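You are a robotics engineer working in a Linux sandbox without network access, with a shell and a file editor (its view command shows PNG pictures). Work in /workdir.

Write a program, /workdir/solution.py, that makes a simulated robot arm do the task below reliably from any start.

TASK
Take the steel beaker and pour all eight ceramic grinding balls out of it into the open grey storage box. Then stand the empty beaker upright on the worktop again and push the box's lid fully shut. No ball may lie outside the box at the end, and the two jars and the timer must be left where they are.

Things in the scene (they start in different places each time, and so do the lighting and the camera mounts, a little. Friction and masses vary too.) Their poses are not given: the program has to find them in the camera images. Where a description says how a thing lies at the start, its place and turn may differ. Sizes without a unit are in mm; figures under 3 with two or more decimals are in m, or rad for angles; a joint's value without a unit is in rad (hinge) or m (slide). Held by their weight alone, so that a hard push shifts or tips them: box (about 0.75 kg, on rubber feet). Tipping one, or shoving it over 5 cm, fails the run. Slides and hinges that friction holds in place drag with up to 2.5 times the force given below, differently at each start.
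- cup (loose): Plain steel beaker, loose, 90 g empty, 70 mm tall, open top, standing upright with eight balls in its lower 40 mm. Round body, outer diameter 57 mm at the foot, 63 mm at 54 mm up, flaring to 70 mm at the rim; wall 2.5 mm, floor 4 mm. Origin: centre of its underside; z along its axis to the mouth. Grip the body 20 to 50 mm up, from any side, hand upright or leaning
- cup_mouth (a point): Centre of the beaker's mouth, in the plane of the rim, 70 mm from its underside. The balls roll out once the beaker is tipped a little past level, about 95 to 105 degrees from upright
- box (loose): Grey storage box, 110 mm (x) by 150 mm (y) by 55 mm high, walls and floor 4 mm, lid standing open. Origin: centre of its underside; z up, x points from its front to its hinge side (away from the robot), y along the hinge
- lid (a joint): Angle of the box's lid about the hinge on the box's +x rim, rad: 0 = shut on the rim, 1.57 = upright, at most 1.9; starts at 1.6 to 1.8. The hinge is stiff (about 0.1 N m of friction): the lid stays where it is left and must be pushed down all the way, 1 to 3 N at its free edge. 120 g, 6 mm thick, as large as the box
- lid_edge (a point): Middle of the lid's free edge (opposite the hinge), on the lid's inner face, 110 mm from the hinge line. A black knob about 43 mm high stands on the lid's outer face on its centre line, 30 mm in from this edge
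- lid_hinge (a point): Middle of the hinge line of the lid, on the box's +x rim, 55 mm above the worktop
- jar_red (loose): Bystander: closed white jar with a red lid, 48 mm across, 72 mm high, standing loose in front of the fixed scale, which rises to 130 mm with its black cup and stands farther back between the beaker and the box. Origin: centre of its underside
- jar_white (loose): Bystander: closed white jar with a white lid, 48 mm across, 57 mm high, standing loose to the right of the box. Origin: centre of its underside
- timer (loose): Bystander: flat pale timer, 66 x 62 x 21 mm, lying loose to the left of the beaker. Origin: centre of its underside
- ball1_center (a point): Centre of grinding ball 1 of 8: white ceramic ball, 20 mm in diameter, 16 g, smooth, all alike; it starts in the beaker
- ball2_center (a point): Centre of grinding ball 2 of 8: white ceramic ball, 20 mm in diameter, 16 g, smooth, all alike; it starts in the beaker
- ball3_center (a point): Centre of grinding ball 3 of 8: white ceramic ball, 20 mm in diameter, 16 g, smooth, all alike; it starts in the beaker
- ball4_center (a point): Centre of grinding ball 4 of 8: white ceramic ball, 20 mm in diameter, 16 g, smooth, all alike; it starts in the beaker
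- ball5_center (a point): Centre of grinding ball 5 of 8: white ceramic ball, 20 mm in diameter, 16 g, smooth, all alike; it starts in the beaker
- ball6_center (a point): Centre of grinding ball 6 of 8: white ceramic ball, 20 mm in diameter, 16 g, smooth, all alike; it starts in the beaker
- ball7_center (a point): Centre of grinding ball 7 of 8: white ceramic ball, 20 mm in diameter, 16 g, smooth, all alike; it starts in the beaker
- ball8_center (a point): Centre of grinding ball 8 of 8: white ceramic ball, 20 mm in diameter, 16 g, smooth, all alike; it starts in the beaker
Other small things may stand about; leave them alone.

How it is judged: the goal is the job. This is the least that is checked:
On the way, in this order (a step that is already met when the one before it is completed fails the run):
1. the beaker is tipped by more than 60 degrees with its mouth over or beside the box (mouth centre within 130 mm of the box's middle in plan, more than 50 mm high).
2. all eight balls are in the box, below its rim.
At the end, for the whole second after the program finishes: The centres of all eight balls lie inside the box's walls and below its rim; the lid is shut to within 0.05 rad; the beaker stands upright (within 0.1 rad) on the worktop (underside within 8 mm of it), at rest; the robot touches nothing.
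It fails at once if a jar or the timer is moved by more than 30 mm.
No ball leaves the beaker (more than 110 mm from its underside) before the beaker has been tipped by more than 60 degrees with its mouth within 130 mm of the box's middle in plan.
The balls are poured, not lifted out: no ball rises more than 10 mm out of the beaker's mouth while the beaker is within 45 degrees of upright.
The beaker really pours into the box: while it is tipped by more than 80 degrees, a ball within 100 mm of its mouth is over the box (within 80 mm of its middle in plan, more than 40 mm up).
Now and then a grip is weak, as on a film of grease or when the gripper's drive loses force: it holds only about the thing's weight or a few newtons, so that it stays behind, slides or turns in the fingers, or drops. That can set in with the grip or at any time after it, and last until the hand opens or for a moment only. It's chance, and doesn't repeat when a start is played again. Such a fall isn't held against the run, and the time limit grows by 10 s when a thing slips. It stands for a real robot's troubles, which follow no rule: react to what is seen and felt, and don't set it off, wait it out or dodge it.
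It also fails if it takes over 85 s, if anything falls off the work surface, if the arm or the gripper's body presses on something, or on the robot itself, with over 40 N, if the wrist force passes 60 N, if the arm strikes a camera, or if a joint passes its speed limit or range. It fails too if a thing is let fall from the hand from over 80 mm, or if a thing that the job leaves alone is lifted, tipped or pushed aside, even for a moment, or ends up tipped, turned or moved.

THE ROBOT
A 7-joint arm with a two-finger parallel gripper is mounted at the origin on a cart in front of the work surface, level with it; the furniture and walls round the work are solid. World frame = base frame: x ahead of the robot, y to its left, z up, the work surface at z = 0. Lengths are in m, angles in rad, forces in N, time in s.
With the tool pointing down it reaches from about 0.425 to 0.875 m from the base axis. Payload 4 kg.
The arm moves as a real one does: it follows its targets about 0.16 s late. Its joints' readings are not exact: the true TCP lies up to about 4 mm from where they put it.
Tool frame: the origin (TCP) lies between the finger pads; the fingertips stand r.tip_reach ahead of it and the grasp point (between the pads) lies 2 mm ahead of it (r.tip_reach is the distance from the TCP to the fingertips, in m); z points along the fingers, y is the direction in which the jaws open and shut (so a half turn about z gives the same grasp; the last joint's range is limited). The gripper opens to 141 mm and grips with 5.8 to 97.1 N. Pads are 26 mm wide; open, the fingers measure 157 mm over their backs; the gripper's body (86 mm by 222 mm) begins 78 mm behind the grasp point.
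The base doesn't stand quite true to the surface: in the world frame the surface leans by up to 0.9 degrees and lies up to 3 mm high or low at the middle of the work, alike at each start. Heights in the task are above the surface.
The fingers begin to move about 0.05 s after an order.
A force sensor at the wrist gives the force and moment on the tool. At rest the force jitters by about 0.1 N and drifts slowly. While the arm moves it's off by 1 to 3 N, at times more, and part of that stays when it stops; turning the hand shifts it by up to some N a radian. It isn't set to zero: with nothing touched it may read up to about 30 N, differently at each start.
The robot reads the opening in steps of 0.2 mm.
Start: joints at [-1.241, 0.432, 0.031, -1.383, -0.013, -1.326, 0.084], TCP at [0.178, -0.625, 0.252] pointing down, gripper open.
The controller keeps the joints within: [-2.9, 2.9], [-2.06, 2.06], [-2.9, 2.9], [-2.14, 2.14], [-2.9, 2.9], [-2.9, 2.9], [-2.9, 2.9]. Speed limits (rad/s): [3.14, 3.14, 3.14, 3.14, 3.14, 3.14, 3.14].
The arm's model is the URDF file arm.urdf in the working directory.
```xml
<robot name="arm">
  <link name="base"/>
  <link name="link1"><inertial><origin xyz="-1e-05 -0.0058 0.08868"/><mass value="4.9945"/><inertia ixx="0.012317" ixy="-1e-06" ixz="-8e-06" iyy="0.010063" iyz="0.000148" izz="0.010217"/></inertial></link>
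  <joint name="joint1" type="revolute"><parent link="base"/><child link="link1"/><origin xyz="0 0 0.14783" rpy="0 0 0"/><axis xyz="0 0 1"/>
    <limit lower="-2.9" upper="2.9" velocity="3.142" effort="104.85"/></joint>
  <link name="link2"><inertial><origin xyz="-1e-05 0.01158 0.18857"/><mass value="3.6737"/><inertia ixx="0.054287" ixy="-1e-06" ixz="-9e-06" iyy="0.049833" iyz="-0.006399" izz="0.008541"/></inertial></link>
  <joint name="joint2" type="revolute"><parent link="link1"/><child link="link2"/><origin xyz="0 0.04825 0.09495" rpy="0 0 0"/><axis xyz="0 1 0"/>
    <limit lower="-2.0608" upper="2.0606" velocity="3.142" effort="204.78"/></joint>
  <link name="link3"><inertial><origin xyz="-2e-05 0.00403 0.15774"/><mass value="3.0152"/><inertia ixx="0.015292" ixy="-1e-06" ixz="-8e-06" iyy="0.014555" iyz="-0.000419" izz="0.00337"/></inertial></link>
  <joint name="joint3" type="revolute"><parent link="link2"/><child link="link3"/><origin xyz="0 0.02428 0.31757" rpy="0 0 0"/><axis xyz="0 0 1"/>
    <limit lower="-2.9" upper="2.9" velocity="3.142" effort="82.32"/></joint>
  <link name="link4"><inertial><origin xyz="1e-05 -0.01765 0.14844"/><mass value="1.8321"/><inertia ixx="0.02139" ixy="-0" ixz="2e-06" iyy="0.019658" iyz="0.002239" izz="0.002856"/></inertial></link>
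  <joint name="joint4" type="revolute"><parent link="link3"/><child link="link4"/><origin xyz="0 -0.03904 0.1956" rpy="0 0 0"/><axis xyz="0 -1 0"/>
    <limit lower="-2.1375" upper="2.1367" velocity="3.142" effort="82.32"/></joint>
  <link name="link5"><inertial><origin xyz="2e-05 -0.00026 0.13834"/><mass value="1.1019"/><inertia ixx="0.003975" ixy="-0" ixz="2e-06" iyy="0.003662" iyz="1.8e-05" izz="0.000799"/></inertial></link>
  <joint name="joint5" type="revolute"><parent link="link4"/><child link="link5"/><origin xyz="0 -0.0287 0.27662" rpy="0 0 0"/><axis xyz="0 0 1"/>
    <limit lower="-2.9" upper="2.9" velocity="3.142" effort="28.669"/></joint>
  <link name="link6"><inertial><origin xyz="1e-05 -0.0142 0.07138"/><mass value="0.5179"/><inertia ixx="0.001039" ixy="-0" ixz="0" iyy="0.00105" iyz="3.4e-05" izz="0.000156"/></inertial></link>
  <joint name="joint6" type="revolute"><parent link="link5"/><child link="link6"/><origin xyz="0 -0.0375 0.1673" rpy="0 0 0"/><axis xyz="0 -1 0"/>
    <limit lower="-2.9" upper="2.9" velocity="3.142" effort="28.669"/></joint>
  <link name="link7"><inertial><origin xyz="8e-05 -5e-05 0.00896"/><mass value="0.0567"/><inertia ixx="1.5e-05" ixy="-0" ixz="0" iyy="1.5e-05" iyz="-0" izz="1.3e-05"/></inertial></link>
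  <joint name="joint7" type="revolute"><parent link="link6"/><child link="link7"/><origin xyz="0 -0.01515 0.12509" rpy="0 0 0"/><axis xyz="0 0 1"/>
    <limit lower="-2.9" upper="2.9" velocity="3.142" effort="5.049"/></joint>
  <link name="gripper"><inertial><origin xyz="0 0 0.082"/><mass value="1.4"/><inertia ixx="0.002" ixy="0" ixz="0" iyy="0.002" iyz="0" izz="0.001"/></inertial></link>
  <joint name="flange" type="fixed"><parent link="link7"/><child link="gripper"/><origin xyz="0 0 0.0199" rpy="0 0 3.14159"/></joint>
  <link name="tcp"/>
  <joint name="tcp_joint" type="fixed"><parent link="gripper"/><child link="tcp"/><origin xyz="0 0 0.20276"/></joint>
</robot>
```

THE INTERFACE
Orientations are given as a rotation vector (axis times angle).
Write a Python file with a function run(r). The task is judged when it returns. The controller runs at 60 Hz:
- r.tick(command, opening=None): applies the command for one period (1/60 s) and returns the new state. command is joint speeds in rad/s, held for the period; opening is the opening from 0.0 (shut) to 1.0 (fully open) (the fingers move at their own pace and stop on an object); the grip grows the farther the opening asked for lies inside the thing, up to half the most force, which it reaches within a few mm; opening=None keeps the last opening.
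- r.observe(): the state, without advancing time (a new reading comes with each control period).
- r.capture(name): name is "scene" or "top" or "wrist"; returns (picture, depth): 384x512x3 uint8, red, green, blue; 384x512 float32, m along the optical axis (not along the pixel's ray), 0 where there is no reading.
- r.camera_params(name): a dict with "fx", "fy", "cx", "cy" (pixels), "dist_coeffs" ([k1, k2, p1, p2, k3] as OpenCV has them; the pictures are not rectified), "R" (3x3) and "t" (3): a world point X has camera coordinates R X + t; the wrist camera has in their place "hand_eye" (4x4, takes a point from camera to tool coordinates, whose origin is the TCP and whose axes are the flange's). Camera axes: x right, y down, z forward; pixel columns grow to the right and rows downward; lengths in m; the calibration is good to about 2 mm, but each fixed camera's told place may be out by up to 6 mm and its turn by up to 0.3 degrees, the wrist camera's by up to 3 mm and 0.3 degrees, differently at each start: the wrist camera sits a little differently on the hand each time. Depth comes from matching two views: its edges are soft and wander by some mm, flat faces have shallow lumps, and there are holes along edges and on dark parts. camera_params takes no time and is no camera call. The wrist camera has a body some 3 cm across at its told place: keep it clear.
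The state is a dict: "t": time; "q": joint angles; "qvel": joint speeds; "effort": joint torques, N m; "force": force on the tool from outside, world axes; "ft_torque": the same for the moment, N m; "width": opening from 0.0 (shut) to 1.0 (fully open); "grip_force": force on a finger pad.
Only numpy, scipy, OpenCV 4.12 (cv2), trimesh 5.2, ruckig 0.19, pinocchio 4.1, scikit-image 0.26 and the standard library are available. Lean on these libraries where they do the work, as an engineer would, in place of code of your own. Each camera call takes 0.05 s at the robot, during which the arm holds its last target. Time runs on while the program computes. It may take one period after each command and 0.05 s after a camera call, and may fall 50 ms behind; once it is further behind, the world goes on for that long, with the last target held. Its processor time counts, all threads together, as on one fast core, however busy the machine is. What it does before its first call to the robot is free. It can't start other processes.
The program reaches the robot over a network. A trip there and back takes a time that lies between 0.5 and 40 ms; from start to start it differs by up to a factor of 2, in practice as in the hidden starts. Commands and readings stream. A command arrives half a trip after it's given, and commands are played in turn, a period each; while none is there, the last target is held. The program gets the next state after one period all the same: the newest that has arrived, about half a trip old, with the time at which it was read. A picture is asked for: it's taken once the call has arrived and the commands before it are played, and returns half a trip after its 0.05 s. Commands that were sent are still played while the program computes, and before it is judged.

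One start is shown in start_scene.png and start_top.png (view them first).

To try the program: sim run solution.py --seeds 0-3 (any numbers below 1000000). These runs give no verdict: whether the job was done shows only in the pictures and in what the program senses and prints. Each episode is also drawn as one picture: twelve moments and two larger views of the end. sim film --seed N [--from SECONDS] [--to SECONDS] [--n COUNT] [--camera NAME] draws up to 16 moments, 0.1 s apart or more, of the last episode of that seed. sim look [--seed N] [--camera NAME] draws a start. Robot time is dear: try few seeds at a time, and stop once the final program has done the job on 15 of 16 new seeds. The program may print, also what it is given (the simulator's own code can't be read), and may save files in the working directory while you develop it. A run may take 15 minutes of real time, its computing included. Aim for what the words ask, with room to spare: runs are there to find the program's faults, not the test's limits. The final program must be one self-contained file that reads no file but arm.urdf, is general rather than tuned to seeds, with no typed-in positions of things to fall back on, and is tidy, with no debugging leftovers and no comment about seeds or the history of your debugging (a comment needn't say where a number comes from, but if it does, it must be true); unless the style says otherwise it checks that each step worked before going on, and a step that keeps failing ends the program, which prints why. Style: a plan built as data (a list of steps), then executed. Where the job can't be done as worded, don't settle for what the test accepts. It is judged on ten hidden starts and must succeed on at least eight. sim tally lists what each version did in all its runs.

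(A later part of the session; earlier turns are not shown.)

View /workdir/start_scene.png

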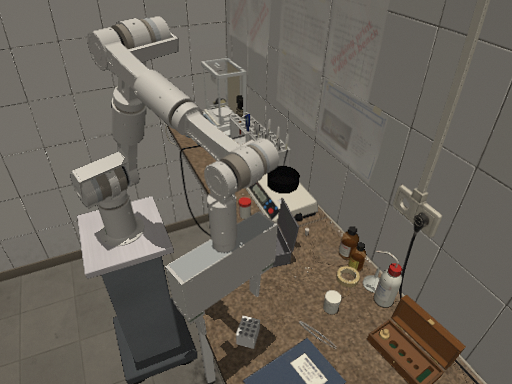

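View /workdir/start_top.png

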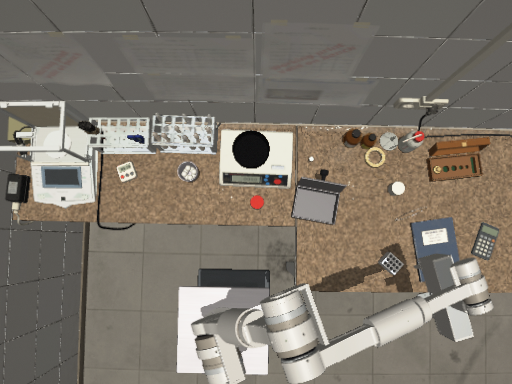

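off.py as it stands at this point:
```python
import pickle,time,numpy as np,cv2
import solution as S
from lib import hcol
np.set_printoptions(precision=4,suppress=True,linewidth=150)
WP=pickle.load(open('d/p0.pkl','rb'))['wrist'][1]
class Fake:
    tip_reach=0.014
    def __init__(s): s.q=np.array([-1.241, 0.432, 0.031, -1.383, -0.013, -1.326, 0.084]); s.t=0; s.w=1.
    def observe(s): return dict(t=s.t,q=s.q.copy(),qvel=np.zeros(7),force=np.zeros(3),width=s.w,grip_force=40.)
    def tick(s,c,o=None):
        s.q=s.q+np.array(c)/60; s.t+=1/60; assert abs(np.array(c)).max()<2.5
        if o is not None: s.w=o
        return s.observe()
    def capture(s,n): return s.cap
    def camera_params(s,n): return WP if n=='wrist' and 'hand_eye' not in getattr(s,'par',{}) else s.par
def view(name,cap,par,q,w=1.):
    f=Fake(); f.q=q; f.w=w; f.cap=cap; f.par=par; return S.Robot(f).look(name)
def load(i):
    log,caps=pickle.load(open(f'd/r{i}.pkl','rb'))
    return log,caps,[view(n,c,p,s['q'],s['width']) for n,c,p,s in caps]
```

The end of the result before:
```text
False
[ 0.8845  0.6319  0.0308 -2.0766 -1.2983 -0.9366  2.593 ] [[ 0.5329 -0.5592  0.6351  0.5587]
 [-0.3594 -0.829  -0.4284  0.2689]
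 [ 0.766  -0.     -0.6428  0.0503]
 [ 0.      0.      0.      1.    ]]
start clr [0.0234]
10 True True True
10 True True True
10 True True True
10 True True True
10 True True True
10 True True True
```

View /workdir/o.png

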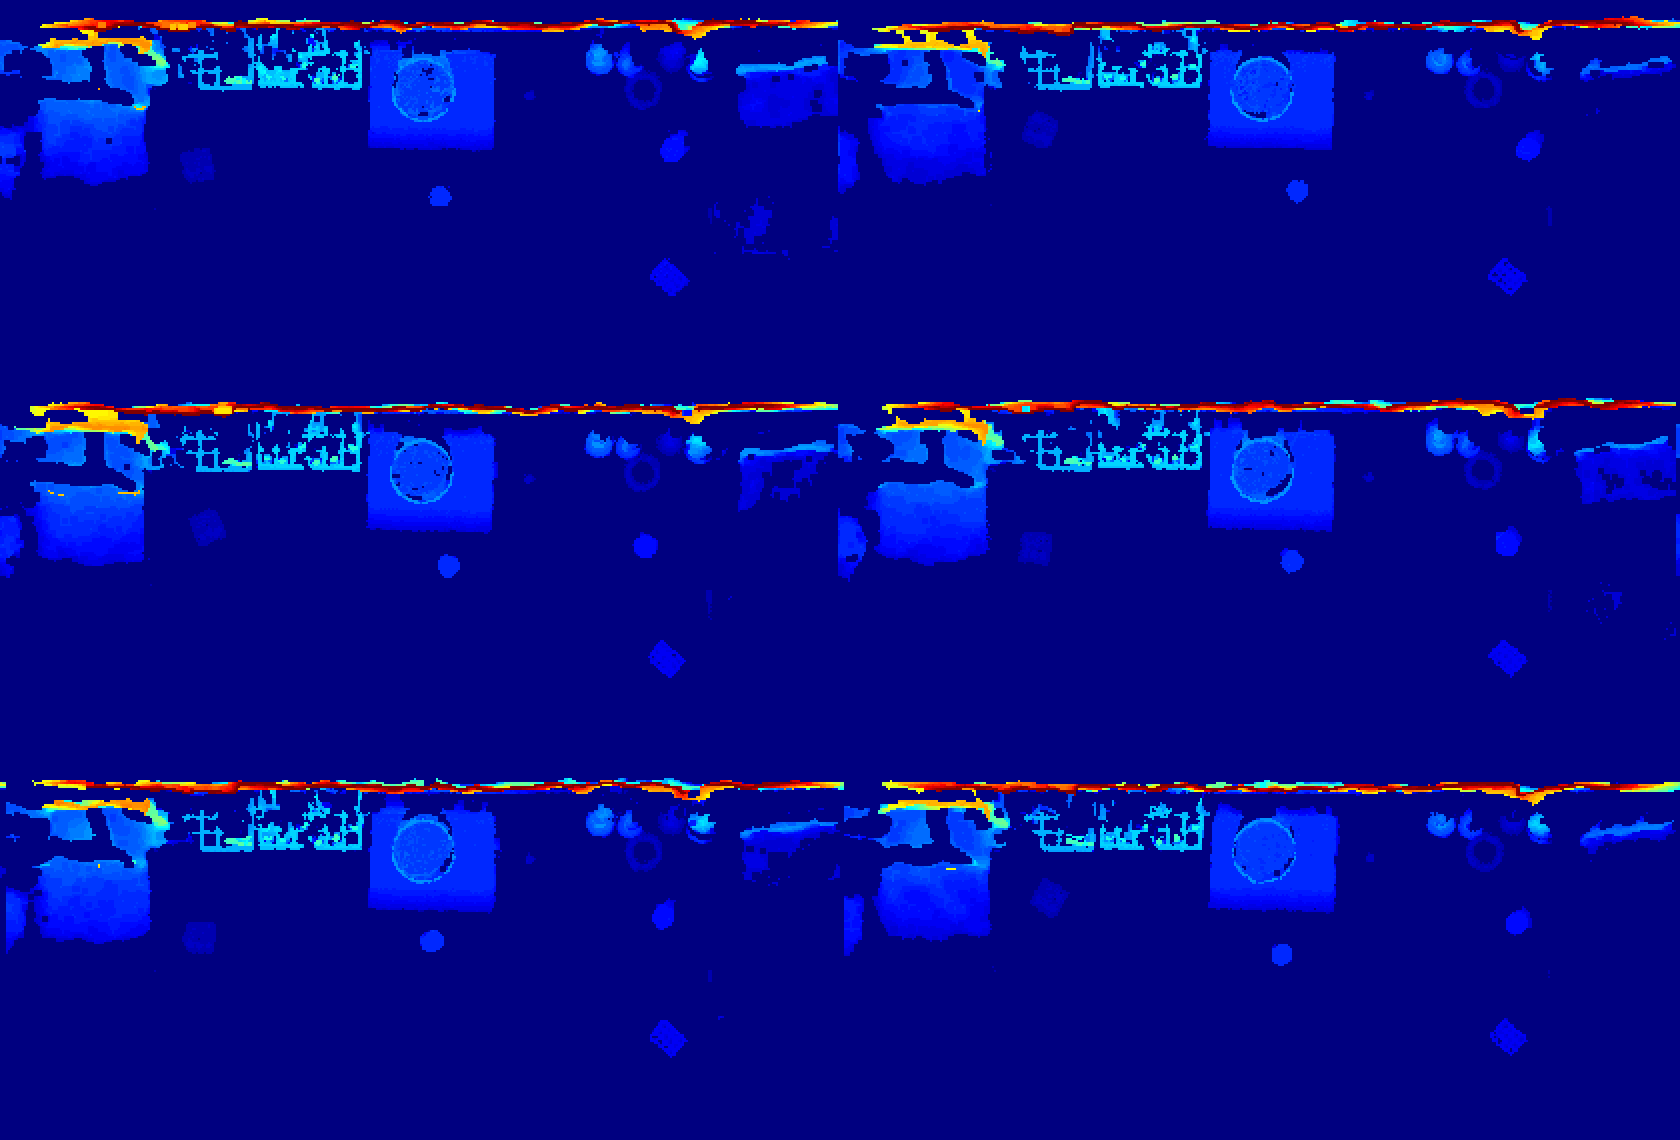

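```bash
cd /workdir && export OPENBLAS_NUM_THREADS=1; cat > t7.py <<'E'
from off import *
A=[];cups=set()
for i in range(34):
    log,caps=pickle.load(open(f'd/r{i}.pkl','rb'))
    if caps[0][0]!='top' or len(caps)<6: continue
    V=[view(n,c,p,s['q'],s['width']) for n,c,p,s in caps[:6]]
    try: B=S.Bench(V[1:],V[0]); cups.add(tuple(B.cup[:2,3].round(2)))
    except Exception as e: print(i,e)
    for v in V:
        P=v.points; A.append(P[(P[:,1]>.36)&(P[:,2]>.13)&(P[:,2]<.45)&(P[:,0]<.7)])
print(sorted((float(a),float(b)) for a,b in cups))
A=np.vstack(A)
for z in np.arange(.13,.4,.04):
    k=A[(A[:,2]>z)&(A[:,2]<z+.04)&(A[:,0]<.6)]
    if len(k): print(round(z,2),len(k),np.percentile(k[:,0],[.5,5]),np.percentile(k[:,1],[.5,5]))
E
python t7.py
```

View /workdir/start_scene.png

```text
[(0.42, 0.13), (0.42, 0.15), (0.42, 0.25), (0.42, 0.27), (0.43, 0.14), (0.44, 0.15), (0.44, 0.18), (0.45, 0.07), (0.46, 0.19), (0.46, 0.2), (0.5, 0.11), (0.51, 0.18), (0.52, 0.1), (0.52, 0.12), (0.52, 0.21), (0.53, 0.19), (0.53, 0.26), (0.54, 0.14), (0.54, 0.19), (0.54, 0.24), (0.54, 0.28), (0.54, 0.33), (0.55, 0.27), (0.56, 0.27)]
0.13 1164 [0.4955 0.5715] [0.4631 0.4745]
0.17 437 [0.568  0.5718] [0.482 0.488]
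0.21 360 [0.5642 0.5679] [0.4907 0.4973]
0.25 534 [0.5616 0.5647] [0.4764 0.4817]
0.29 2060 [0.56   0.5632] [0.4687 0.4754]
0.33 30 [0.5686 0.5693] [0.4657 0.4679]
```

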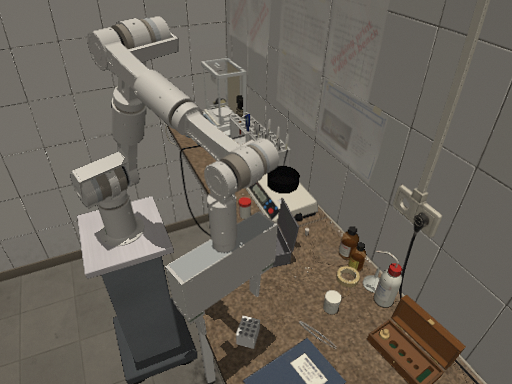

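```bash
cd /workdir && export OPENBLAS_NUM_THREADS=1; sed -i 's/\[.545,.35\]/[.565,.35]/' t2.py; (python t2.py 7 100 > o7.txt &  python t2.py 8 100 > o8.txt; wait); cat o7.txt o8.txt | wc -l; cat o7.txt o8.txt | grep -v '\[\] \[' ; awk 'length>100' solution.py; sim run solution.py --seeds 200
```

```text
200
[0.55 0.08] [ 0.44 -0.38 -0.19  1.73] -> [0.55 0.08] cpu 0.7 Giving ['  5.2 s  replace_cup: no clear path was found'] [10, array([ -2., -23.,  43.]), 11]
[0.56 0.08] [ 0.34 -0.44 -0.39  1.63] -> [0.56 0.08] cpu 0.4 Giving ['  5.2 s  replace_cup: no clear path was found'] [10, array([ -7., -23.,  43.]), 12]
seed 200: ran (47.27 s, 1.26 s of it while the program computed)
  peaks (forces smoothed over 0.04 s; joint_speed as a share of its limit): {'wrist_N': 14.43, 'joint_speed': 0.56}
  printed:
      7.6 s  survey: done
     13.3 s  pick: done
     18.1 s  carry: done
     24.2 s  pour: done
     34.1 s  put_down: done
     37.3 s  check_balls: done
     44.7 s  shut_lid: done
     46.0 s  check_lid: done
seed 200 drawn, picture: /workdir/pics/film_65_200.png
1 run
```

```bash
cd /workdir && sim run solution.py --seeds 300-307
```

```text
seed 300: ran (29.19 s, 2.47 s of it while the program computed)
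  peaks (forces smoothed over 0.04 s; joint_speed as a share of its limit): {'wrist_N': 5.15, 'joint_speed': 0.55}
  printed:
      7.6 s  survey: done
     13.7 s  pick: done
     17.1 s  carry: done
     23.1 s  pour: done
     26.5 s  put_down: there is no free place for the beaker
     26.9 s  regain_cup: there is no free place for the beaker
     27.3 s  regain_cup: there is no free place for the beaker
     27.6 s  regain_cup: there is no free place for the beaker
    Giving up: regain_cup failed 3 times, last because there is no free place for the beaker.
seed 301: ran (47.45 s, 1.46 s of it while the program computed)
  peaks (forces smoothed over 0.04 s; joint_speed as a share of its limit): {'wrist_N': 14.78, 'joint_speed': 0.52}
  printed:
      7.5 s  survey: done
     13.1 s  pick: done
     17.3 s  carry: done
     23.6 s  pour: done
     33.2 s  put_down: done
     36.4 s  check_balls: done
     44.6 s  shut_lid: done
     46.1 s  check_lid: done
seed 302: ran (47.47 s, 1.67 s of it while the program computed)
  peaks (forces smoothed over 0.04 s; joint_speed as a share of its limit): {'wrist_N': 14.51, 'joint_speed': 0.54}
  printed:
      7.7 s  survey: done
     13.2 s  pick: done
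     17.4 s  carry: done
     23.9 s  pour: done
     34.0 s  put_down: done
     37.0 s  check_balls: done
     44.7 s  shut_lid: done
     46.2 s  check_lid: done
seed 303: ran (47.93 s, 2.07 s of it while the program computed)
  peaks (forces smoothed over 0.04 s; joint_speed as a share of its limit): {'wrist_N': 15.9, 'joint_speed': 0.54}
  printed:
      7.5 s  survey: done
     13.4 s  pick: done
     18.0 s  carry: done
     24.0 s  pour: done
     34.2 s  put_down: done
     37.6 s  check_balls: done
     45.3 s  shut_lid: done
     46.6 s  check_lid: done
seed 304: ran (46.54 s, 1.83 s of it while the program computed)
  peaks (forces smoothed over 0.04 s; joint_speed as a share of its limit): {'wrist_N': 15.64, 'joint_speed': 0.54}
  printed:
      7.9 s  survey: done
     14.3 s  pick: done
     17.5 s  carry: done
     23.7 s  pour: done
     33.2 s  put_down: done
     36.0 s  check_balls: done
     43.8 s  shut_lid: done
     45.2 s  check_lid: done
seed 305: ran (48.78 s, 1.85 s of it while the program computed)
  peaks (forces smoothed over 0.04 s; joint_speed as a share of its limit): {'wrist_N': 13.42, 'joint_speed': 0.53}
  printed:
      7.7 s  survey: done
     14.3 s  pick: done
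     19.4 s  carry: done
     25.4 s  pour: done
     35.6 s  put_down: done
     39.0 s  check_balls: done
     46.0 s  shut_lid: done
     47.5 s  check_lid: done
seed 306: ran (50.12 s, 1.26 s of it while the program computed)
  peaks (forces smoothed over 0.04 s; joint_speed as a share of its limit): {'wrist_N': 13.47, 'joint_speed': 0.52}
  printed:
      7.7 s  survey: done
     13.3 s  pick: done
     19.0 s  carry: done
     25.3 s  pour: done
     36.1 s  put_down: done
     39.3 s  check_balls: done
     47.2 s  shut_lid: done
     48.8 s  check_lid: done
seed 307: ran (41.88 s, 3.42 s of it while the program computed)
  peaks (forces smoothed over 0.04 s; joint_speed as a share of its limit): {'wrist_N': 5.22, 'joint_speed': 0.41}
  printed:
      7.9 s  survey: done
     12.9 s  pick: the grip has gone weak
     16.9 s  regain_cup: done
     20.9 s  pick: done
     20.9 s  carry: no clear way of pouring was found
     25.4 s  regain_cup: done
     29.7 s  pick: done
     29.7 s  carry: no clear way of pouring was found
     34.0 s  regain_cup: done
     40.0 s  pick: done
     40.0 s  carry: no clear way of pouring was found
    Giving up: carry failed 3 times, last because no clear way of pouring was found.
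seed 300 drawn, picture: /workdir/pics/film_73_300.png
seed 301 drawn, picture: /workdir/pics/film_73_301.png
seed 302 drawn, picture: /workdir/pics/film_73_302.png
seed 303 drawn, picture: /workdir/pics/film_73_303.png
seed 304 drawn, picture: /workdir/pics/film_73_304.png
seed 305 drawn, picture: /workdir/pics/film_73_305.png
seed 306 drawn, picture: /workdir/pics/film_73_306.png
seed 307 drawn, picture: /workdir/pics/film_73_307.png
8 run
```

```bash
cd /workdir && cat solution.py harness.py > dev.py; sim run dev.py --seeds 300; sim run dev.py --seeds 307
```

View /workdir/pics/film_73_300.png

View /workdir/pics/film_73_307.png

```text
seed 300: ran (47.18 s, 1.57 s of it while the program computed)
  peaks (forces smoothed over 0.04 s; joint_speed as a share of its limit): {'wrist_N': 13.62, 'joint_speed': 0.55}
  printed:
           fit_box [0.457, -0.3957, -0.2653, 1.7627, -0.001]
      7.6 s  survey: done
           held True 12.4 [ 3.3  3.  -3. ] 50.6 60.3 48.3 False
           held True 13.4 [ 6.5  3.1 -3. ] 54.6 59.6 48.5 False
     13.4 s  pick: done
           held True 17.5 [ 5.9  3.3 -2.6] 54.7 59.6 48.5 False
     17.5 s  carry: done
           held True 19.6 [ 6.4  3.2 -2.8] 54.6 59.6 48.5 False
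           held True 23.9 [ 7.2  3.1 -3. ] 54.1 59.4 48.5 True
     23.9 s  pour: done
           held True 27.1 [ 6.9  2.8 -3. ] 54.1 59.4 48.5 True
           held True 29.5 [ 7.1  3.1 -3. ] 54.0 59.4 48.5 True
     34.1 s  put_down: done
           fit_box [0.4582, -0.3984, -0.2727, 1.7552, -0.001]
           count_balls 8
     37.2 s  check_balls: done
     44.4 s  shut_lid: done
     45.8 s  check_lid: done
    log 34
seed 300 drawn, picture: /workdir/pics/film_74_300.png
1 run
seed 307: ran (48.72 s, 2.0 s of it while the program computed)
  peaks (forces smoothed over 0.04 s; joint_speed as a share of its limit): {'wrist_N': 15.43, 'joint_speed': 0.53}
  printed:
           fit_box [0.4116, -0.3716, 0.1035, 1.6583, 0.0036]
      7.7 s  survey: done
           held True 12.3 [ 5.   4.4 -1.7] 50.7 60.3 48.2 False
           held True 13.3 [ 4.5  4.5 -1.4] 50.6 60.3 48.1 False
     13.3 s  pick: done
           held True 14.2 [2.6 4.6 2. ] 57.6 60.7 48.2 False
           held True 19.2 [2.6 4.5 2. ] 57.6 60.7 48.2 False
     19.2 s  carry: done
           held True 19.9 [2.4 4.7 2.2] 57.5 60.7 48.2 False
           held True 24.6 [3.6 4.6 2.4] 55.4 60.5 48.6 True
     24.6 s  pour: done
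           held True 27.5 [3.2 4.4 2.4] 55.6 60.5 48.6 True
           held True 31.5 [3.3 4.4 2.2] 55.6 60.5 48.6 True
     34.4 s  put_down: done
           fit_box [0.4153, -0.3745, 0.0937, 1.6543, 0.0036]
           count_balls 8
     37.8 s  check_balls: done
     45.7 s  shut_lid: done
     47.3 s  check_lid: done
    log 35
seed 307 drawn, picture: /workdir/pics/film_75_307.png
1 run
```

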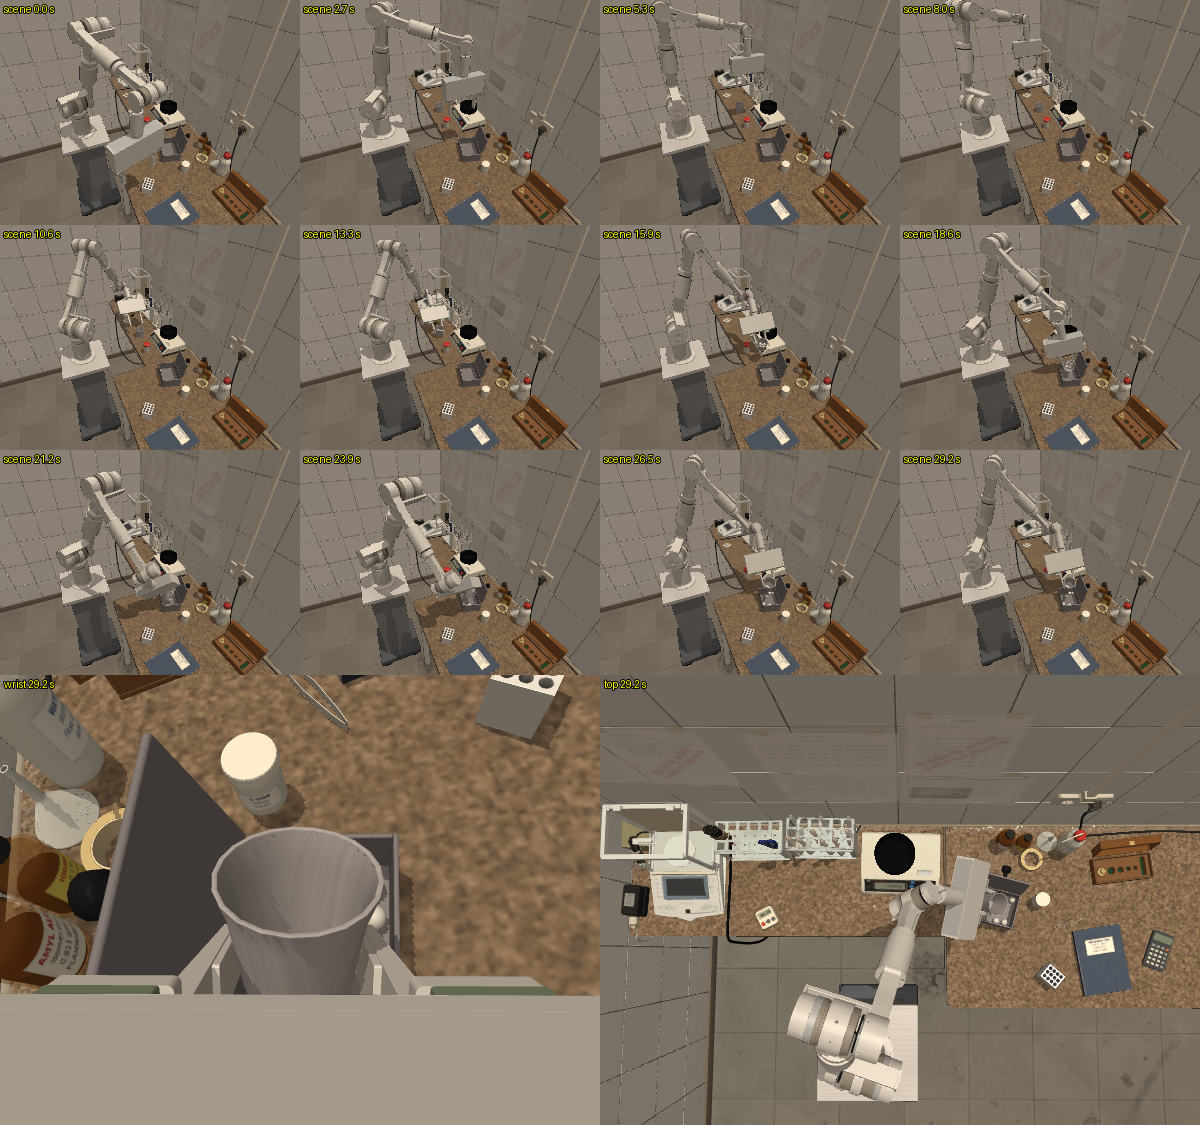

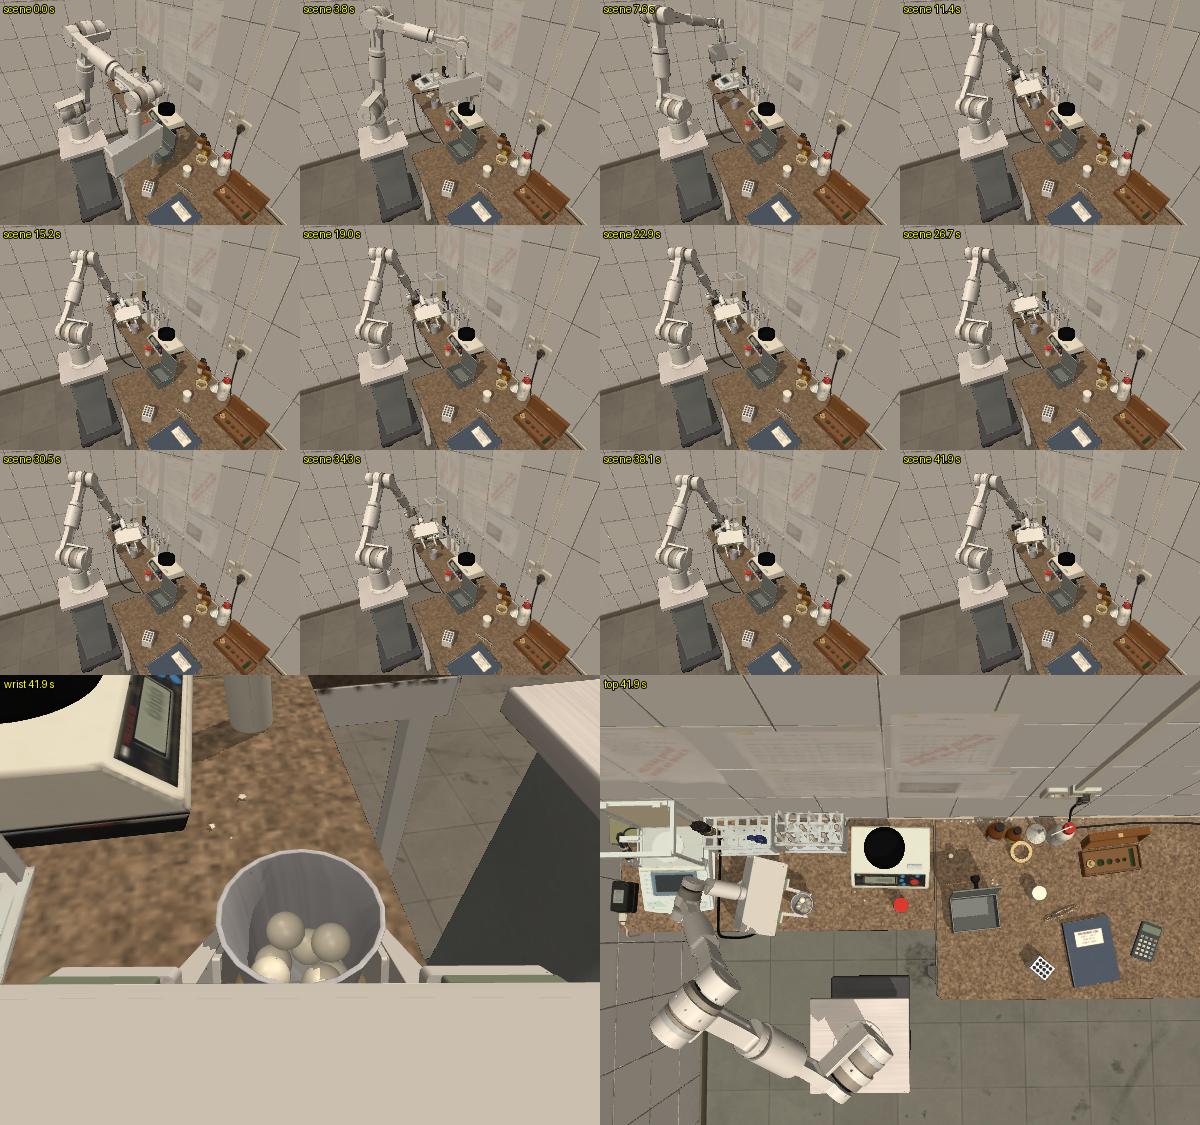

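```bash
cd /workdir && export OPENBLAS_NUM_THREADS=1; cat > t8.py <<'E'
from off import *
import sys
J=S.Job; S.GRIP_CLOSED=.061
def held(self):
    self.grip_state=self.robot.state; return True
J.see_held_cup=held; J.accept_cup=lambda *a,**k:True; J.slipping=lambda s,x:False
D={i:load(i) for i in (34,35)}
S.Robot.look=lambda s,c=0:0
ims=[]
for i in (34,35):
    log,caps,V=D[i]; B=S.Bench(V[1:6],V[0]); h=(B.field<0.001).sum(0)*.008
    im=cv2.applyColorMap((np.clip(h/.3,0,1)*255).astype(np.uint8),cv2.COLORMAP_JET)
    for p in B.free_places(np.zeros(3)): c=np.rint((p-S.MAP_ORIGIN)/S.CELL).astype(int); im[c[0],c[1]]=255
    ims.append(im[::-1,::-1])
    f=Fake(); f.q=caps[5][3]['q'].copy(); j=J(f); j.bench=B; r=j.robot
    j.pick(); print(i,B.cup[:2,3],r.q)
    hand=r.hand_points(r.width)
    for legs in S.pour_plans(B,j.held,hand,r.q):
        st=S.inverse(legs[0].goal,r.q)
        c=st is not None and j.checked(legs,r.width,q=st)
        print((len(legs),int(st is not None),int(bool(c)),int(bool(j.route(legs[0].goal,r.width,.25,.8)))),end=' ')
    print()
    j.carry(); j.pour_cups=[l.goal@j.held for l in j.pour_legs]; j.move(j.pour_legs); j.emptied=True; j.tip_back(); print('tilt',S.tilt_of(j.held_cup()),r.q,B.clearance([r.tool],hand,j.held))
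    P=list(j.placings()); print(len(P),[(tuple((T@j.held)[:2,3].round(2).tolist()),int(bool(j.route(S.raised(T,.035),r.width,.25,1.)))) for T in P[:60:3]])
cv2.imwrite('o.png',cv2.resize(np.vstack(ims),None,fx=3,fy=3,interpolation=0))
E
python t8.py
```

View /workdir/o.png

```text
34 [0.448 0.08 ] [ 0.6974  0.6655  0.0308 -1.9485 -0.6478 -1.2807  2.7551]
(10, 1, 1, 1) (10, 1, 1, 1) (10, 1, 1, 1) (10, 1, 1, 1) (10, 1, 1, 1) (10, 1, 1, 1) (10, 1, 1, 1) (10, 1, 1, 1) (10, 1, 1, 1) (10, 1, 1, 1) (10, 1, 1, 1) (10, 1, 1, 1) (10, 1, 1, 1) (10, 1, 1, 1) (10, 1, 1, 1) (10, 1, 1, 1) (10, 1, 1, 1) (10, 1, 1, 1) (10, 1, 1, 1) (10, 1, 1, 1) (10, 1, 1, 1) (10, 1, 1, 1) (10, 1, 1, 1) (10, 1, 1, 1) (10, 1, 1, 1) (10, 1, 1, 1) (10, 1, 1, 1) 
tilt 0.5235977826356638 [-0.4241  0.3571  0.0308 -1.901  -0.486  -0.8474  1.8255] [0.025]
64 [((0.26, -0.44), 1), ((0.24, -0.38), 1), ((0.24, -0.42), 1), ((0.22, -0.38), 1), ((0.22, -0.42), 1), ((0.22, -0.46), 1), ((0.2, -0.42), 1), ((0.44, 0.06), 1), ((0.5, 0.08), 1), ((0.46, 0.1), 1), ((0.46, 0.12), 1), ((0.48, 0.14), 1), ((0.44, 0.14), 1), ((0.5, 0.16), 1), ((0.48, 0.18), 1), ((0.44, 0.18), 1), ((0.5, 0.2), 1), ((0.48, 0.22), 1), ((0.44, 0.22), 1), ((0.46, 0.24), 1)]
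35 [0.464 0.176] [ 0.7987  0.7508  0.0308 -1.7363 -0.5607 -1.4159  2.7307]
(9, 1, 1, 1) (10, 1, 1, 1) (10, 1, 1, 1) (10, 1, 1, 1) (10, 1, 1, 1) (10, 1, 1, 1) (10, 1, 1, 1) (10, 1, 1, 1) (10, 1, 1, 1) (10, 1, 1, 1) (10, 1, 1, 1) (10, 1, 1, 1) (10, 1, 1, 1) (10, 1, 1, 1) (10, 1, 1, 1) (10, 1, 1, 1) (10, 1, 1, 1) (10, 1, 1, 1) (10, 1, 1, 1) (10, 1, 1, 1) (10, 1, 1, 1) (10, 1, 1, 1) (10, 1, 1, 1) (10, 1, 1, 1) (10, 1, 1, 1) (10, 1, 1, 1) (10, 1, 1, 1) 
tilt 0.7853947381432342 [-0.6106  0.264   0.0308 -1.937  -0.0591 -0.8469  0.9133] [0.0205]
50 [((0.22, -0.46), 1), ((0.44, 0.08), 1), ((0.44, 0.1), 1), ((0.5, 0.1), 1), ((0.48, 0.12), 1), ((0.46, 0.14), 1), ((0.44, 0.16), 1), ((0.5, 0.16), 1), ((0.48, 0.18), 1), ((0.44, 0.2), 1), ((0.5, 0.2), 1), ((0.46, 0.22), 1), ((0.52, 0.22), 1), ((0.48, 0.24), 1), ((0.44, 0.26), 1), ((0.5, 0.26), 1), ((0.44, 0.28), 1)]
```

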